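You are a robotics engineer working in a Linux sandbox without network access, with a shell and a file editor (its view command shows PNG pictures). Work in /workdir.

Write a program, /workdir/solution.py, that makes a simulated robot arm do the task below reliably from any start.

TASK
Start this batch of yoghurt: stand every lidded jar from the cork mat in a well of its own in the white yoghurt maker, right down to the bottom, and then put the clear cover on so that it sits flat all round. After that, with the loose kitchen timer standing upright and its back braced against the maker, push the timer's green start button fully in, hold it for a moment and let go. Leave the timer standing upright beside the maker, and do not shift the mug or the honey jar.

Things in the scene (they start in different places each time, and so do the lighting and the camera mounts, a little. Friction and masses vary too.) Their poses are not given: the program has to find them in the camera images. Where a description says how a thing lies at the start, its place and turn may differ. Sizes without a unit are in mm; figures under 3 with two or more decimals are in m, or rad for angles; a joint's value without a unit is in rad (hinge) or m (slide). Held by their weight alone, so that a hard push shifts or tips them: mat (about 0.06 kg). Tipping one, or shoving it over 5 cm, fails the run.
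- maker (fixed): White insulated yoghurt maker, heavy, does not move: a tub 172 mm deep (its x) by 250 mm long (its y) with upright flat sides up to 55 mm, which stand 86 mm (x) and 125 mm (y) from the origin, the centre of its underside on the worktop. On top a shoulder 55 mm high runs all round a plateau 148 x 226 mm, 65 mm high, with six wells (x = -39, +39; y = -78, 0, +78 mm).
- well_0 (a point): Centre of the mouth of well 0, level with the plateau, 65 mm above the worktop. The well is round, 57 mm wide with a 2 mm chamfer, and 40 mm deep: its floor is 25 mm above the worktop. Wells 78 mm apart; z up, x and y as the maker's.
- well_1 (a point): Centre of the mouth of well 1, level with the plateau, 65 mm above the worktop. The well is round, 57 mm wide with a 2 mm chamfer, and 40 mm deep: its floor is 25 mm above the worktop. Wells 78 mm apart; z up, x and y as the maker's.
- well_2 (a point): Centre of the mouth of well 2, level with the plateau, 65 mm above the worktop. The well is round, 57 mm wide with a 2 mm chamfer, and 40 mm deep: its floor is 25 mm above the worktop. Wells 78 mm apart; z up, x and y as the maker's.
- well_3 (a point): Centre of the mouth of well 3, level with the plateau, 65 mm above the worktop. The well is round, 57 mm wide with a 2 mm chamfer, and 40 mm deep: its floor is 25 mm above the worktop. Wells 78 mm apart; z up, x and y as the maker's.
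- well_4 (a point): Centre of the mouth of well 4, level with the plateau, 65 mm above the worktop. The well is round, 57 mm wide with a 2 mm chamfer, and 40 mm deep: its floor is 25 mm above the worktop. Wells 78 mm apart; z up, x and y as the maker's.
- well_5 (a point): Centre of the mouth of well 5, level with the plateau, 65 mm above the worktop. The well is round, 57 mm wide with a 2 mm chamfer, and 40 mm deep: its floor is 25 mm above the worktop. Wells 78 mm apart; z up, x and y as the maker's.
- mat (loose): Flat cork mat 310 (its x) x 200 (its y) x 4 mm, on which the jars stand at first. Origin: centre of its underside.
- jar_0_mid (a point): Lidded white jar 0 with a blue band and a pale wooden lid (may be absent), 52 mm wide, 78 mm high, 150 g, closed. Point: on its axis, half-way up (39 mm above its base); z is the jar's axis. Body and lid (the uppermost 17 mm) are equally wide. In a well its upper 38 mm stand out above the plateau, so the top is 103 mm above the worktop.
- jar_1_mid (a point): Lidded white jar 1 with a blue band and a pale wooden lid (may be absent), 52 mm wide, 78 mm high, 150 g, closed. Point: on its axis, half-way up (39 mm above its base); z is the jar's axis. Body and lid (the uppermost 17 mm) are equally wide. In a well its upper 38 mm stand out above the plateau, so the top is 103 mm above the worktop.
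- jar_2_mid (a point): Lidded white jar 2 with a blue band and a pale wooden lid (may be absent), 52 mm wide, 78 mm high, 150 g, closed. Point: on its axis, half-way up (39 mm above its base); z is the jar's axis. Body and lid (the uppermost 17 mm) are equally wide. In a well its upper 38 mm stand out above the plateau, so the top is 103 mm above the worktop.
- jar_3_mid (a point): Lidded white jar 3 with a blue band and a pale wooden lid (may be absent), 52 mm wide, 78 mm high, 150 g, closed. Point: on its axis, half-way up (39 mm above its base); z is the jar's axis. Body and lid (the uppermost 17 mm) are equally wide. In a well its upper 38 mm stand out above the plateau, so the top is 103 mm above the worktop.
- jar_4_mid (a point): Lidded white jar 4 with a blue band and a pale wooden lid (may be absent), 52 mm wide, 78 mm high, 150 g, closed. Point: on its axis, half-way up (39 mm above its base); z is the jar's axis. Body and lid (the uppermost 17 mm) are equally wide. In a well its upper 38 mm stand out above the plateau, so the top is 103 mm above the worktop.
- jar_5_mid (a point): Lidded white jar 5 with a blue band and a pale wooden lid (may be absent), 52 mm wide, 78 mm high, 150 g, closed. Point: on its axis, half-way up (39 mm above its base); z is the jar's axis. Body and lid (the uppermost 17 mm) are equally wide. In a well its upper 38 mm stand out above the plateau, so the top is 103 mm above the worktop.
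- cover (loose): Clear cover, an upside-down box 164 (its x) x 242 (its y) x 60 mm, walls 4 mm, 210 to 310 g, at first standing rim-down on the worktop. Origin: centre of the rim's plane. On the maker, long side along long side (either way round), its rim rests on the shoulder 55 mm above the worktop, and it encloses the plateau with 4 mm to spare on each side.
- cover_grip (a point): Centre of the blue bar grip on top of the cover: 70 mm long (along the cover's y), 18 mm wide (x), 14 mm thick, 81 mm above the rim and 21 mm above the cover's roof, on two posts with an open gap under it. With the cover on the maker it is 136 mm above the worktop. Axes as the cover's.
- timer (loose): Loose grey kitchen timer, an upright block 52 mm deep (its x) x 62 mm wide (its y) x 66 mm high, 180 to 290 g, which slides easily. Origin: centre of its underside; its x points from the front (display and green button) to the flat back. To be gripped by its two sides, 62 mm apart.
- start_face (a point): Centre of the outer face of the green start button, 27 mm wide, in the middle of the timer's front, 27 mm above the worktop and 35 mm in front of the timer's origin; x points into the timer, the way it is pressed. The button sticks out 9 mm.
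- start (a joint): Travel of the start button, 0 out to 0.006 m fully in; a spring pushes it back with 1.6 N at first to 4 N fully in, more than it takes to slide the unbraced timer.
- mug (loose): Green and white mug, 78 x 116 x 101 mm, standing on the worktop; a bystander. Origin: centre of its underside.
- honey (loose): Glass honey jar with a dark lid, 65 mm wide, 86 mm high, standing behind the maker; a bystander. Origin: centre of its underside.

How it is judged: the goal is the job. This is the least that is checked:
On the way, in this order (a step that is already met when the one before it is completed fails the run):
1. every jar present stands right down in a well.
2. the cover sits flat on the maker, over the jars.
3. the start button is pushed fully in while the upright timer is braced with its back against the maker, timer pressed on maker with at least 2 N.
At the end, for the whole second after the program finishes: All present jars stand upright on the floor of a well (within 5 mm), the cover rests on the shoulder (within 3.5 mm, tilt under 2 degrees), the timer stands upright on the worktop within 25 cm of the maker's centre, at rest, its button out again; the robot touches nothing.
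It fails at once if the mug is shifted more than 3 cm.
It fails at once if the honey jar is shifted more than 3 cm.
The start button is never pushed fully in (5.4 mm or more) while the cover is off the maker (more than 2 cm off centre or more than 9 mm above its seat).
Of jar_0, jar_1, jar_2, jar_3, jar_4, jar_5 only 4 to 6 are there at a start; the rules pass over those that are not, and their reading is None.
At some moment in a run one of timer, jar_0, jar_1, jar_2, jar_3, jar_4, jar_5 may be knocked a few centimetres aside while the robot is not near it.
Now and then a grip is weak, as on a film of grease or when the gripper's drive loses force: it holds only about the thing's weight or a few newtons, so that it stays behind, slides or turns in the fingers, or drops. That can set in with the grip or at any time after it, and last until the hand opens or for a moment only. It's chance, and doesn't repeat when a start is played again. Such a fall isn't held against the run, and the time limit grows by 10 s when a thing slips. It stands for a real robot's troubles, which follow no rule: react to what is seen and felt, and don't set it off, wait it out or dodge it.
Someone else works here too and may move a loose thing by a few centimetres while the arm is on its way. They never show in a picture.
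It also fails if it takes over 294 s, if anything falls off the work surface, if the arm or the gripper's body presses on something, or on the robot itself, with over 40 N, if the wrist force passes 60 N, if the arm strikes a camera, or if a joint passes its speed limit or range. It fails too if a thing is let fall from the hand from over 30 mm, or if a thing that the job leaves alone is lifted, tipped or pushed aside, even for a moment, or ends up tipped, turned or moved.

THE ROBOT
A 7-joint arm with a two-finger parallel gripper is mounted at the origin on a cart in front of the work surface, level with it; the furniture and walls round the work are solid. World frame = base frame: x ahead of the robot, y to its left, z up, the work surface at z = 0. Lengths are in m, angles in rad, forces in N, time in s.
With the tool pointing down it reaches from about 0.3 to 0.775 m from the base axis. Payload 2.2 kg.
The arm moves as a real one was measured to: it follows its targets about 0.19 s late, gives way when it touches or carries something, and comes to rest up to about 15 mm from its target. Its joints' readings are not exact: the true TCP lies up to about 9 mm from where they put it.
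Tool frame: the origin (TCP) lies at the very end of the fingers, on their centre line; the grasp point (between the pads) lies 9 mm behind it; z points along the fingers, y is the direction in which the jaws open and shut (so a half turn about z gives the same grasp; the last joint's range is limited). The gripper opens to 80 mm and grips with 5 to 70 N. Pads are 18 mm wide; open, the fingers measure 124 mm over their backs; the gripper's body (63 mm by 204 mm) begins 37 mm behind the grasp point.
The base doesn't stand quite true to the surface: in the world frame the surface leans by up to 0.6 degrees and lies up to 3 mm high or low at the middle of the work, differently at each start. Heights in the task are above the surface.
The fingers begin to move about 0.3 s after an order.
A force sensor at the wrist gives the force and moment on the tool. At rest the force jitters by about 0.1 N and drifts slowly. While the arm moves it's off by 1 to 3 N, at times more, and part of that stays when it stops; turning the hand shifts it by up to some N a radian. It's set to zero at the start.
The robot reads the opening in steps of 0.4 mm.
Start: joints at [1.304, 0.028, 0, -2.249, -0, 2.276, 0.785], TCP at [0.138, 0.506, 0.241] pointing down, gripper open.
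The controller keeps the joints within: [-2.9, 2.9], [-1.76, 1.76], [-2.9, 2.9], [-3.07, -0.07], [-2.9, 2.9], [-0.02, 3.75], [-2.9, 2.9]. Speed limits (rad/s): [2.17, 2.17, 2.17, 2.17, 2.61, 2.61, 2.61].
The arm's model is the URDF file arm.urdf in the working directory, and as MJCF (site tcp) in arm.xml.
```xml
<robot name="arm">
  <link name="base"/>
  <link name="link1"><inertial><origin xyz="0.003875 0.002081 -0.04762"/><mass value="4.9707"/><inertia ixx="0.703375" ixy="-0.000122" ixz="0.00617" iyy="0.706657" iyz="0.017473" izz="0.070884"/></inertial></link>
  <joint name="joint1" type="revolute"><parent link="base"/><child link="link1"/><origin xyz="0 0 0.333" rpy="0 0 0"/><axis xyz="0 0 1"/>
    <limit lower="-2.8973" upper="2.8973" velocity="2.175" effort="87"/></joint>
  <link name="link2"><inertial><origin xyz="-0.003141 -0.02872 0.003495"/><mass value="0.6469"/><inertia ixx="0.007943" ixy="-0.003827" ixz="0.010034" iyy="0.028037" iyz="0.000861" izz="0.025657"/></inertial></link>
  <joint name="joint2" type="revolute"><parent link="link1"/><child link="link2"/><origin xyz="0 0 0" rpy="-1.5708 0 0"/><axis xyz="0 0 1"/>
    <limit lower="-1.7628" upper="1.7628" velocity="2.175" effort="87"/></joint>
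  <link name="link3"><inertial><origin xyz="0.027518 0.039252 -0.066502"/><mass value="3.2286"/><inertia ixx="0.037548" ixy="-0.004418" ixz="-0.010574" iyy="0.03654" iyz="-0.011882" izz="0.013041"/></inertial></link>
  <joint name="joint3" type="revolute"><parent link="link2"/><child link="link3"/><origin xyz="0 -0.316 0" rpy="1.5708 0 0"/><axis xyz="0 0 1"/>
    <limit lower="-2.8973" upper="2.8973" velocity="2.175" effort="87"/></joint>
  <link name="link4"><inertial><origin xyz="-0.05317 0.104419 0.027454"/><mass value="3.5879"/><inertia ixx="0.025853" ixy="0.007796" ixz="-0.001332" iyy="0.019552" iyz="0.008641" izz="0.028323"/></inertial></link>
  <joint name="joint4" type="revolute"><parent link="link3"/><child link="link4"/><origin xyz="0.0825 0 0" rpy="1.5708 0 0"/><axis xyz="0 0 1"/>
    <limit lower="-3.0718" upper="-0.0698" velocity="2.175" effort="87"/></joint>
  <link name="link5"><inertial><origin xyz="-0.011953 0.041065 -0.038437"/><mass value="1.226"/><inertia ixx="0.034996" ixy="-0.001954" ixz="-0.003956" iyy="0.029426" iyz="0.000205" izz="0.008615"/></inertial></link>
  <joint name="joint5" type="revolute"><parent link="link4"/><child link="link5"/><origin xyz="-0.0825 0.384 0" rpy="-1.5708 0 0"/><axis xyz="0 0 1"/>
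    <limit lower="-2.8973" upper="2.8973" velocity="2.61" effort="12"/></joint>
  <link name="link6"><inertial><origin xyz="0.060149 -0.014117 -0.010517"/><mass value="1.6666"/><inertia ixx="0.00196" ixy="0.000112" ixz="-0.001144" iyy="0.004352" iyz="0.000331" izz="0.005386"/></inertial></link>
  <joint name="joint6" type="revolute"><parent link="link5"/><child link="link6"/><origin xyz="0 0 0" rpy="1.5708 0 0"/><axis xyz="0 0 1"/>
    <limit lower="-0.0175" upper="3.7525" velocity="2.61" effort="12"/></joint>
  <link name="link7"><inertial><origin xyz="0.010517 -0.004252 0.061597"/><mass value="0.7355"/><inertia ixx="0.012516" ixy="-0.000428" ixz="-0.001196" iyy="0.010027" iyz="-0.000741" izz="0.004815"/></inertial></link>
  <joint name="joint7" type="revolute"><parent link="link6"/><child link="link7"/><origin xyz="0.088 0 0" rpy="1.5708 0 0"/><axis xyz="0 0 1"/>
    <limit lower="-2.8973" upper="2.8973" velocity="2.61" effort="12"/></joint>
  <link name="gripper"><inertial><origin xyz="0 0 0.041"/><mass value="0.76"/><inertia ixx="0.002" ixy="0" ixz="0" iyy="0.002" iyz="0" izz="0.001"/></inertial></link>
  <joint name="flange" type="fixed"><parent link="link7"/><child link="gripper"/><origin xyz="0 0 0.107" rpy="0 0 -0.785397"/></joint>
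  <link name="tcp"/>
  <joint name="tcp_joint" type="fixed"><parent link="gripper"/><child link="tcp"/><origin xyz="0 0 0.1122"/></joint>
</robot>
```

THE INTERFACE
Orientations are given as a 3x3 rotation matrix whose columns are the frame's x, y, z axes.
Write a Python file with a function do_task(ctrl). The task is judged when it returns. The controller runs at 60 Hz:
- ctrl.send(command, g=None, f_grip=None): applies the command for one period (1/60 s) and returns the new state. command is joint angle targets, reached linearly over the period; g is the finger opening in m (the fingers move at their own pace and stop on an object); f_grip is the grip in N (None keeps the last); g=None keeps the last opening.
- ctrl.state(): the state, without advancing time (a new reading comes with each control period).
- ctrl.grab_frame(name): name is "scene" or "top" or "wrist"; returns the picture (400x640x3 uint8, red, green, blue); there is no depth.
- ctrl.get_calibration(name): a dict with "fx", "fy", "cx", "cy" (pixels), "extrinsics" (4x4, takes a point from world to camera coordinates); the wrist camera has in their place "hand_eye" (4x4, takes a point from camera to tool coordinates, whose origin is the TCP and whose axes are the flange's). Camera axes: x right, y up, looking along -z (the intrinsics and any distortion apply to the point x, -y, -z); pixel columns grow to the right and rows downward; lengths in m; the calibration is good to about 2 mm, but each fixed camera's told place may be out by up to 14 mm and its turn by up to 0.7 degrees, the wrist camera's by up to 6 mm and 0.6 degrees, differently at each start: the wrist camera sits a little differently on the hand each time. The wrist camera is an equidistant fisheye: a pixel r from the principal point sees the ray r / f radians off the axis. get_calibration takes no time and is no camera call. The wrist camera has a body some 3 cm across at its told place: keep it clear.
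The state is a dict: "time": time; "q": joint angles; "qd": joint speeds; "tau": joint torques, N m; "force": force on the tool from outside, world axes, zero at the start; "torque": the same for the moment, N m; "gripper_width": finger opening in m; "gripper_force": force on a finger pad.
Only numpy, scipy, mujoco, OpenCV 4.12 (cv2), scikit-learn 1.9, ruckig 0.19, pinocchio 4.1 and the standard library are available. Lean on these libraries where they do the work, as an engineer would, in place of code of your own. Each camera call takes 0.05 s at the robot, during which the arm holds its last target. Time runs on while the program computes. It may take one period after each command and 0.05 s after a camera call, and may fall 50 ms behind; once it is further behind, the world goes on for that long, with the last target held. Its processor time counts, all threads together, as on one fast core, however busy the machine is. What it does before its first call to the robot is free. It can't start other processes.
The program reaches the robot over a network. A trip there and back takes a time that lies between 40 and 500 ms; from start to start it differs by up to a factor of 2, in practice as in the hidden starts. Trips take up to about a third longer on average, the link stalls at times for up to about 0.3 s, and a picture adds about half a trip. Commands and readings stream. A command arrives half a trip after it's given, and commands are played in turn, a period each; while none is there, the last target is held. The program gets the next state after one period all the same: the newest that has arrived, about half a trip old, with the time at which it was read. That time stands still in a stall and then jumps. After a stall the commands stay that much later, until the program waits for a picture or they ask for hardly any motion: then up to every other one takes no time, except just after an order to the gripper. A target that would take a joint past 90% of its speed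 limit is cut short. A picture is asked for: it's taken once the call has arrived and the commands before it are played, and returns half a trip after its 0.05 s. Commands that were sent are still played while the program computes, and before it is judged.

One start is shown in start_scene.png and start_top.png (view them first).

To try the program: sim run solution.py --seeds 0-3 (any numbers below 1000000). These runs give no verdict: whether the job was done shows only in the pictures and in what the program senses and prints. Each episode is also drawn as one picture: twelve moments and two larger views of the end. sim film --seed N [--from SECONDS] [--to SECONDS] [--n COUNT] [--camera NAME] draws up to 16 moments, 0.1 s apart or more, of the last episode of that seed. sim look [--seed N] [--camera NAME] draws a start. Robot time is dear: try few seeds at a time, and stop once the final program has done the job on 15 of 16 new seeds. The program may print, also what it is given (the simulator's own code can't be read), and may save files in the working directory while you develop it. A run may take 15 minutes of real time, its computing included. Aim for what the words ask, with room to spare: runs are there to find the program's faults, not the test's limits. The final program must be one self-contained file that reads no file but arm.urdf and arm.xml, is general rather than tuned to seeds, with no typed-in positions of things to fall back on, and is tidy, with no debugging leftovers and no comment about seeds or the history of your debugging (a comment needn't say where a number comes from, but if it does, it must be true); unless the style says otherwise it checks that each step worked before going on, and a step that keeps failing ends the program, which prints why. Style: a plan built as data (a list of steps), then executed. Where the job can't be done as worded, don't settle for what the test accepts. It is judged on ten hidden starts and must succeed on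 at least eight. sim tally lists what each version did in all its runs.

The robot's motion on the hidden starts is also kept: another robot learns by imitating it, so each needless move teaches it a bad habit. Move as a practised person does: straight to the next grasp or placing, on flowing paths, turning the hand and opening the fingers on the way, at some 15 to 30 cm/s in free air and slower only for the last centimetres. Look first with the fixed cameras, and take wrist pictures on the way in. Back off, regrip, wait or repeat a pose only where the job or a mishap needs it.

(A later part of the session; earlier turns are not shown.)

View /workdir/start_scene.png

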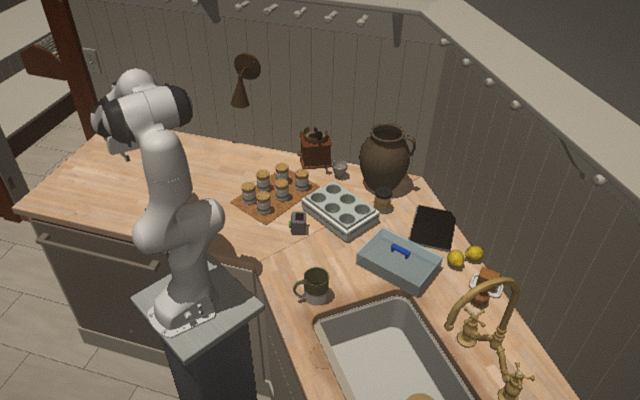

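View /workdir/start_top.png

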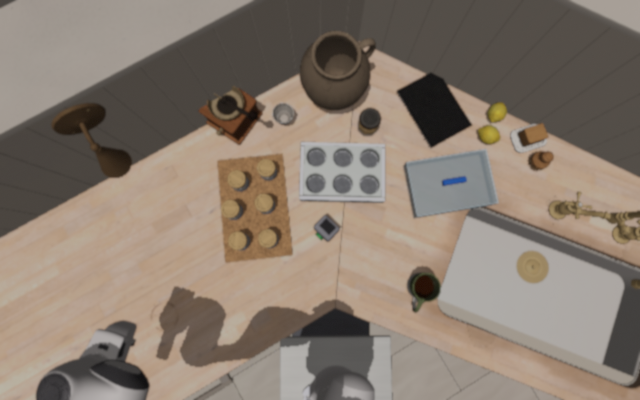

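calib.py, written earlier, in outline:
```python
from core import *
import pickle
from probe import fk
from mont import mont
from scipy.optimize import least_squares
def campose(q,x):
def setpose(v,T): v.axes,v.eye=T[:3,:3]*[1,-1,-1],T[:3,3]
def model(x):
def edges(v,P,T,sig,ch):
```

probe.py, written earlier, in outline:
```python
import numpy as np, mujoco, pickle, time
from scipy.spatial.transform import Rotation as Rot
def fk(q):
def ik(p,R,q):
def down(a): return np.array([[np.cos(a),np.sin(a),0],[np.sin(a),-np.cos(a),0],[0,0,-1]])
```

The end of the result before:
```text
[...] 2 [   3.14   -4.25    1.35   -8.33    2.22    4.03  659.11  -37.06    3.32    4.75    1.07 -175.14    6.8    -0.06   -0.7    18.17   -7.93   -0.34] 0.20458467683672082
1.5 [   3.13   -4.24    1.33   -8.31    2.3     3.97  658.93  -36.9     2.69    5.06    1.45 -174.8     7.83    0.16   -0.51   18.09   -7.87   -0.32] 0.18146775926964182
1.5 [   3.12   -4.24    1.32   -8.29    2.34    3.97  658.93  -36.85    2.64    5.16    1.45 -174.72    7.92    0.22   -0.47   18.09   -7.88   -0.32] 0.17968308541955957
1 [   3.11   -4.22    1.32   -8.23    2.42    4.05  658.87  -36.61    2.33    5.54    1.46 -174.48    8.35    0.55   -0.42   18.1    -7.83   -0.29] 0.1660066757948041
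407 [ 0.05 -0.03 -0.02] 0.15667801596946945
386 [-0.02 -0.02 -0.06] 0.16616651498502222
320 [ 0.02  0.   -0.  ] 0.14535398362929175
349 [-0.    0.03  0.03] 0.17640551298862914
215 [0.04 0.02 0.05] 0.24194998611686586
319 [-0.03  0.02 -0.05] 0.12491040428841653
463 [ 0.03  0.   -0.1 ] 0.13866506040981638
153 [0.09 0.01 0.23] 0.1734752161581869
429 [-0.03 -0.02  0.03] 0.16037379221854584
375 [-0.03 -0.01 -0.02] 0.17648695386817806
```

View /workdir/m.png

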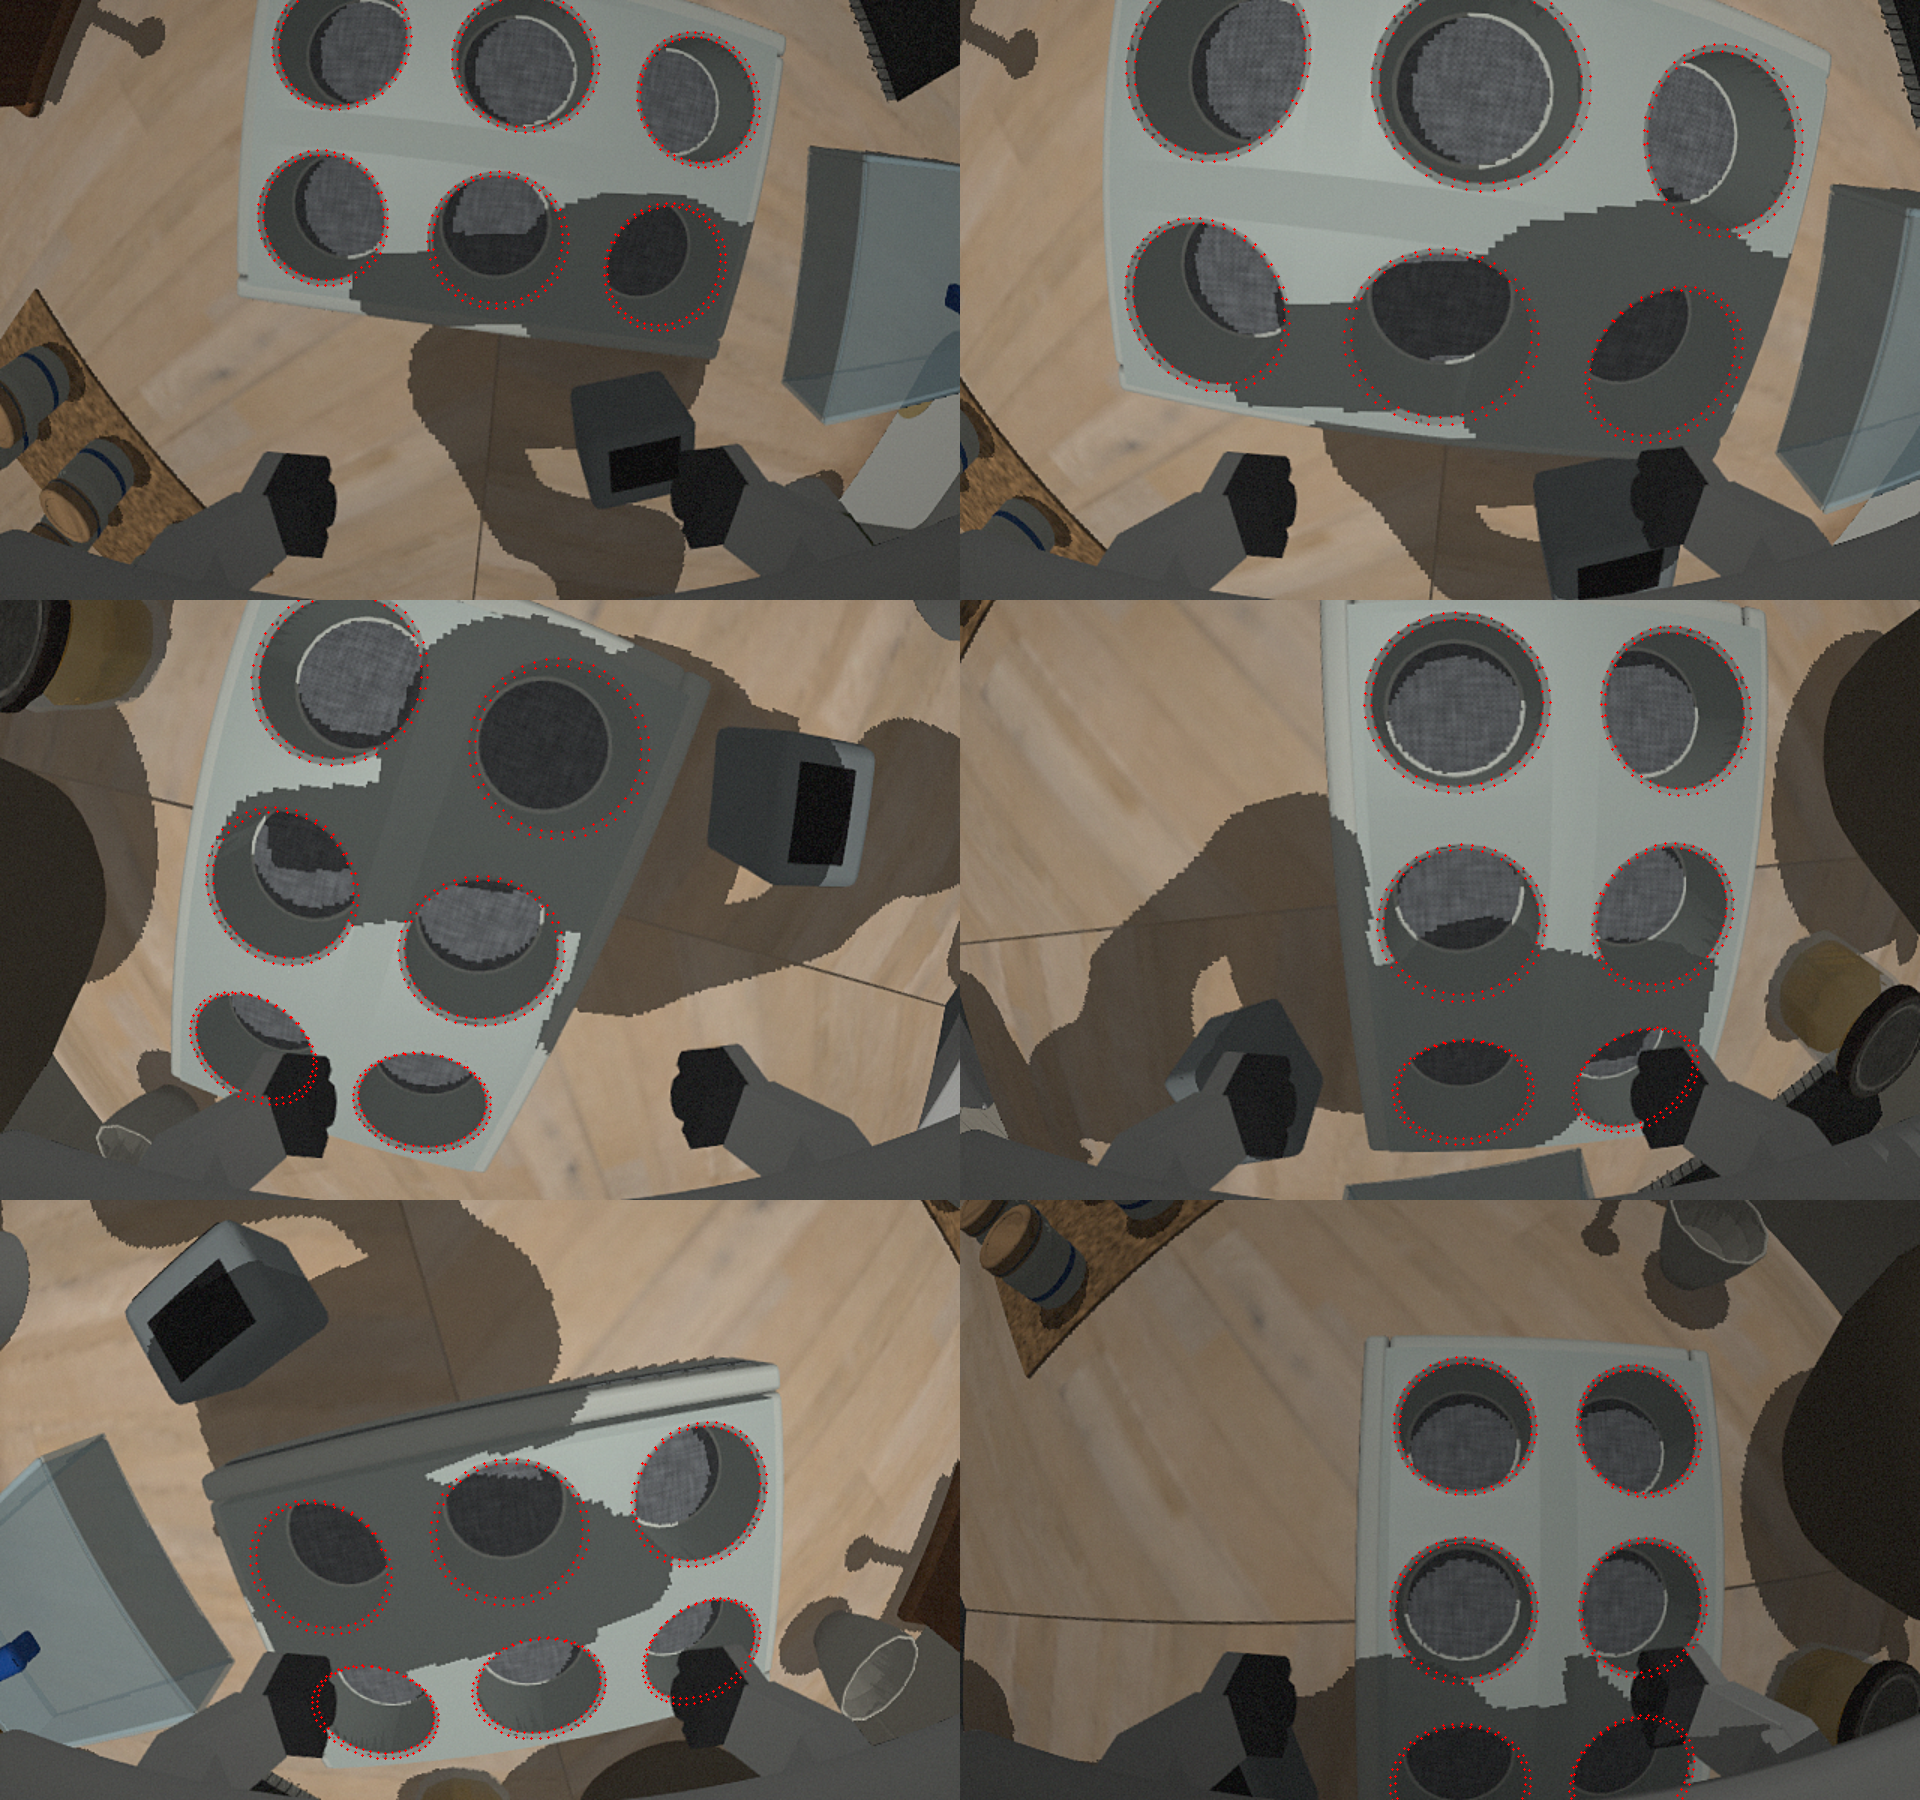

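```bash
cd /workdir; cat > meas.py <<'E'
from calib import *
x=np.load('x0.npy');F=o['fr']
def V(i): return View(F[i][1],cal,campose(F[i][2]['q'],x),True)
Rm=Rotation.from_rotvec(x[9:12]).as_matrix()
def tz(p): n=Rm[:,2];return x[8]-(n[:2]@(np.array(p[:2])-x[6:8]))/n[2]
def plane(v,c,u,w,half=.04,n=480,gain=1.7):
    s=np.linspace(-half,half,n);P=c+s[None,:,None]*np.array(u)-s[:,None,None]*np.array(w)
    im=np.clip(sample(v.image,v.project(P))*gain,0,255).astype('uint8')
    for k in np.arange(-half,half+1e-6,.01):
        j=int(round((k+half)/(2*half)*(n-1)));im[j,::6]=(255,0,0) if abs(k)<1e-6 else (255,255,0);im[::6,j]=(255,0,0) if abs(k)<1e-6 else (255,255,0)
    return im
if __name__=='__main__':
    print('table at touch',tz((.3745,-.017)),campose(F[20][2]['q'],x)[:3,3],fk(F[20][2]['q']+np.r_[0,x[12:17],0])[0])
    HT=frame(Rotation.from_rotvec(x[3:6]).as_matrix()@HE[:3,:3],HE[:3,3]+x[:3])
    mean=np.median([F[i][1] for i in range(0,17)],axis=0).astype('uint8')
    v=View(mean,cal,HT,True)
    ims=[plane(v,np.array([0,s*.045,0]),[0,1,0],[1,0,0],.02,gain=2.5) for s in(-1,1)]
    ims+=[plane(v,np.array([0,s*.04,-.01]),[0,0,-s],[1,0,0],.02,gain=2.5) for s in(-1,1)]
    # timer
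    vs=[V(i) for i in(16,17,18,19)]
    c=vs[2].locate(np.array([745-480,1317-1200])/.75,tz((.48,-.1))+.066);print(c)
    a=.16;R=rot_z(a)
    ims+=[plane(v,c,-R[:,1],R[:,0]) for v in vs]
    c=V(15).locate(np.array([1201-960,1033-900])/.75,tz((.56,-.36))+.088);print(c)
    ims+=[plane(V(i),c,[0,-1,0],[1,0,0],.05) for i in(14,15)]
    c=V(3).locate(np.array([1128-960,121])/.75,tz((.44,.25))+.082);print(c)
    ims+=[plane(V(i),c,[0,-1,0],[1,0,0]) for i in(2,3)]
    mont(ims,cols=4)
E
python meas.py
```

View /workdir/m.png

```text
table at touch 0.0027194289477070295 [ 0.45 -0.01  0.09] [ 0.37 -0.02  0.  ]
[ 0.5  -0.11  0.07]
[ 0.59 -0.35  0.09]
[0.44 0.29 0.09]
```

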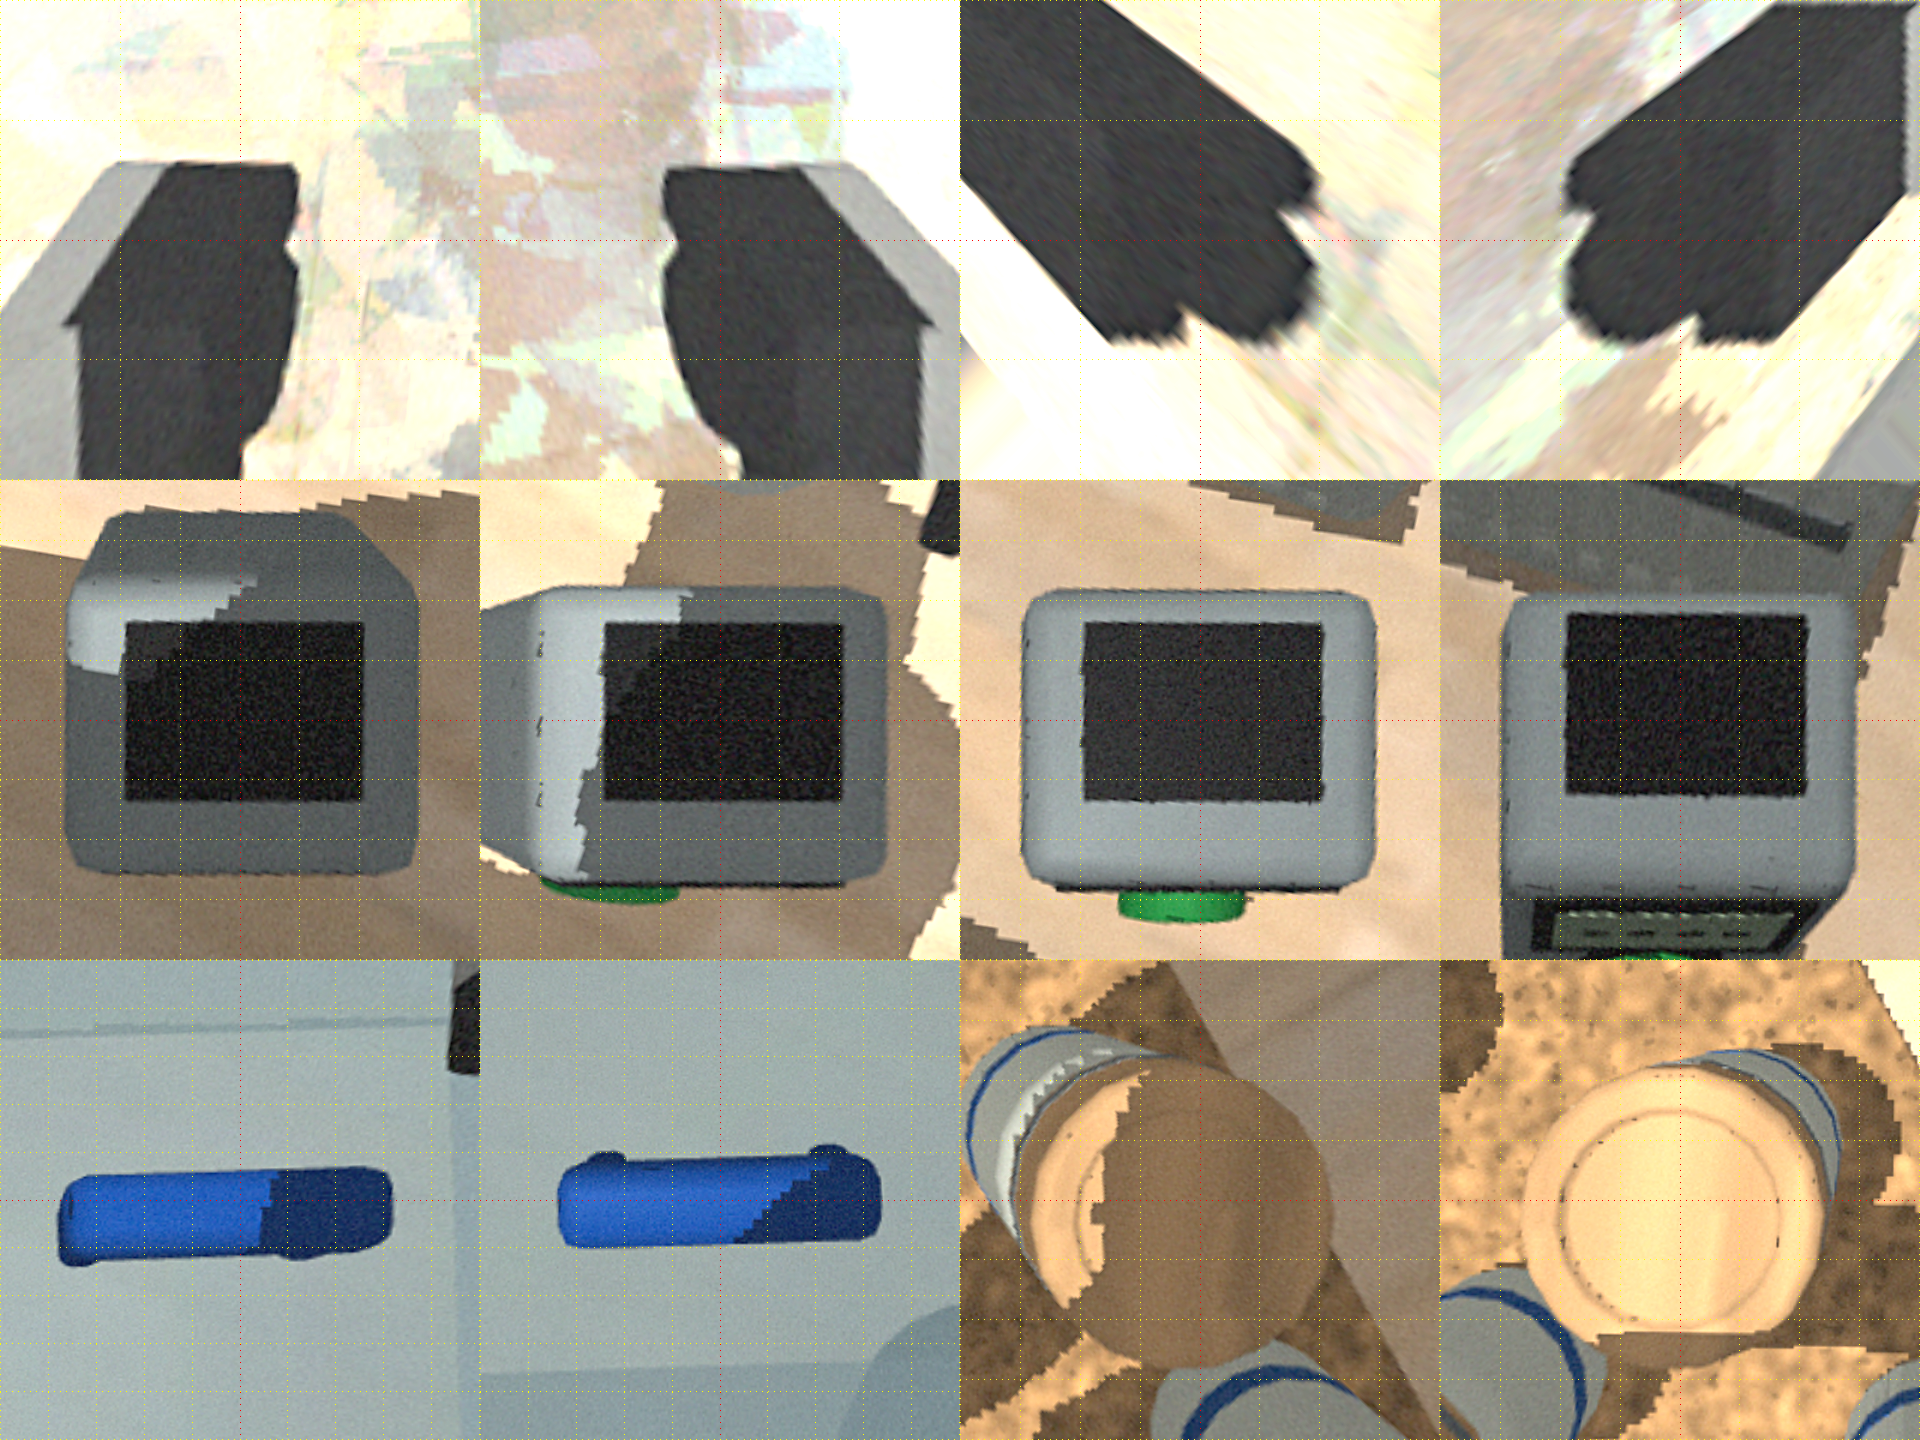

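```bash
cd /workdir; cat > meas2.py <<'E'
from meas import *
c=V(3).locate(np.array([1128-960,121])/.75,tz((.44,.25))+.082)+[-.003,.0017,-.078]
o0=pickle.load(open('data/p0.pk','rb'))
ims=[]
for v in (V(2),V(3),View(o0['fr'][4][1],cal,campose(o0['fr'][4][2]['q'],x),True)):
    d=v.eye-c;a=np.arctan2(d[1],d[0])+np.linspace(-1.6,1.6,600);z=np.linspace(.085,-.005,900)
    P=c+np.stack(np.broadcast_arrays(.026*np.cos(a)[None],.026*np.sin(a)[None],z[:,None]),-1)
    im=np.clip(sample(v.image,v.project(P))*1.7,0,255).astype('uint8');im[50::100,::5]=(255,0,0);ims.append(im)
mont(ims,cols=3)
E
python meas2.py
cat > ident2.py <<'E'
import pickle,numpy as np,mujoco
from probe import m,d
from scipy.signal import savgol_filter as sg
np.set_printoptions(precision=2,suppress=True,linewidth=200)
D=[]
for f in('data/p0.pk','data/c0.pk'):
    L=pickle.load(open(f,'rb'))['log'][:2200]
    C=np.array([l[0] for l in L]);Q=np.array([l[1]['q'] for l in L]);V=np.array([l[1]['qd'] for l in L]);T=np.array([l[1]['tau'] for l in L]);t=np.array([l[1]['time'] for l in L])
    A=sg(V,9,2,deriv=1,delta=1/60,axis=0)
    for i in range(12,len(L)-6):
        if abs(t[i+5]-t[i-12]-17/60)>.012 or np.abs(np.diff(C[i-12:i],axis=0)).max()>.03: continue
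        d.qpos[:]=Q[i];d.qvel[:]=V[i];mujoco.mj_forward(m,d);b=d.qfrc_bias.copy();M=np.zeros(7);mujoco.mj_mulM(m,d,M,A[i]);d.qvel[:]=0;mujoco.mj_forward(m,d);g=d.qfrc_bias.copy()
        J=np.zeros((6,7));mujoco.mj_jac(m,d,J[:3],J[3:],d.xpos[-1],m.nbody-1)
        D.append((C[i-10:i+1][::-1]-Q[i],V[i],T[i]-g,M+b-g,J,g))
for lag in range(1,9):
    A=[];b=[];jj=[]
    for E,v,tau,M,J,g in D:
        e=E[lag]
        for j in range(7):
            r=np.zeros(25);r[j]=e[j];r[7+j]=-v[j];r[14+j]=1
            r[21]=(J[:3].T@J[:3]@e)[j];r[22]=(J[3:].T@J[3:]@e)[j];r[23]=-(J[:3].T@J[:3]@v)[j];r[24]=-(J[3:].T@J[3:]@v)[j]
            A.append(r);b.append(tau[j]);jj.append(j)
    A=np.array(A);b=np.array(b);x=np.linalg.lstsq(A,b,rcond=None)[0];print(lag,round(np.std(A@x-b),3),x)
for j in range(7):
    R=np.array([(np.sign(v[j]),v[j],1,np.sign(v[j])*abs(g[j]),tau[j]-M[j]) for E,v,tau,M,J,g in D if abs(v[j])>.015])
    if len(R)>20: x=np.linalg.lstsq(R[:,:4],R[:,4],rcond=None)[0];print(j,len(R),x,np.std(R[:,:4]@x-R[:,4]),np.linalg.lstsq(R[:,:3],R[:,4],rcond=None)[0])
E
python ident2.py
```

View /workdir/m.png

```text
1 0.457 [  7.27  17.47  62.21   6.04  10.57  12.54  -0.26   2.09   2.67  -0.9    1.33   1.26   1.36  -0.32  -0.44  -1.03  -0.27   0.58   0.05   0.05   0.   124.69   1.65  23.65   0.44]
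2 0.456 [  7.88  18.65  61.35   6.89  12.27  13.41  -0.67   2.09   2.94  -2.55   1.52   1.48   1.45  -0.4   -0.43  -0.99  -0.27   0.56   0.04   0.05  -0.   132.05   2.18  23.63   0.53]
3 0.457 [  8.39  19.89  60.66   7.84  14.18  14.18  -1.17   2.04   3.2   -4.75   1.71   1.69   1.49  -0.49  -0.42  -0.96  -0.26   0.54   0.03   0.05  -0.   138.84   2.81  23.26   0.63]
4 0.463 [  8.68  21.18  60.2    8.86  16.16  14.84  -1.75   1.92   3.44  -7.49   1.88   1.86   1.48  -0.58  -0.41  -0.93  -0.26   0.52   0.02   0.06  -0.01 144.76   3.53  22.51   0.73]
5 0.473 [  8.62  22.49  60.03   9.87  17.94  15.37  -2.34   1.73   3.65 -10.75   2.01   1.95   1.43  -0.67  -0.41  -0.9   -0.26   0.5    0.01   0.06  -0.01 149.45   4.26  21.36   0.82]
6 0.488 [  8.12  23.78  60.22  10.81  19.17  15.79  -2.91   1.47   3.79 -14.51   2.09   1.89   1.34  -0.72  -0.4   -0.88  -0.26   0.49   0.01   0.07  -0.01 152.49   4.95  19.82   0.87]
7 0.507 [  7.12  25.01  60.8   11.56  19.59  16.13  -3.36   1.15   3.86 -18.7    2.1    1.68   1.22  -0.75  -0.41  -0.86  -0.26   0.48   0.01   0.07  -0.01 153.52   5.48  17.9    0.88]
8 0.528 [  5.65  26.12  61.79  12.06  19.16  16.42  -3.66   0.79   3.84 -23.17   2.02   1.35   1.07  -0.74  -0.42  -0.86  -0.27   0.48   0.01   0.08  -0.01 152.31   5.8   15.69   0.83]
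0 946 [ 0.74 -0.62 -0.32  0.  ] 0.275019190864371 [ 0.74 -0.62 -0.32]
1 975 [ 0.54  0.13 -1.51  0.01] 0.17781737111765258 [ 1.01  0.07 -1.5 ]
2 69 [ 0.67 -7.06  0.2  -0.65] 0.20121754775902323 [ 0.53 -6.47  0.1 ]
3 1066 [ 1.02 -0.14  0.79 -0.02] 0.14400806382284986 [ 0.72 -0.14  0.79]
4 388 [ 0.87 -0.06  0.09 -0.01] 0.11242062983026947 [ 0.86 -0.05  0.09]
5 1012 [0.24 0.02 0.04 0.2 ] 0.09483796905052555 [ 0.7  -0.    0.04]
6 1799 [ 0.32 -0.04 -0.01  0.27] 0.05598652414920661 [ 0.32 -0.04 -0.01]
```

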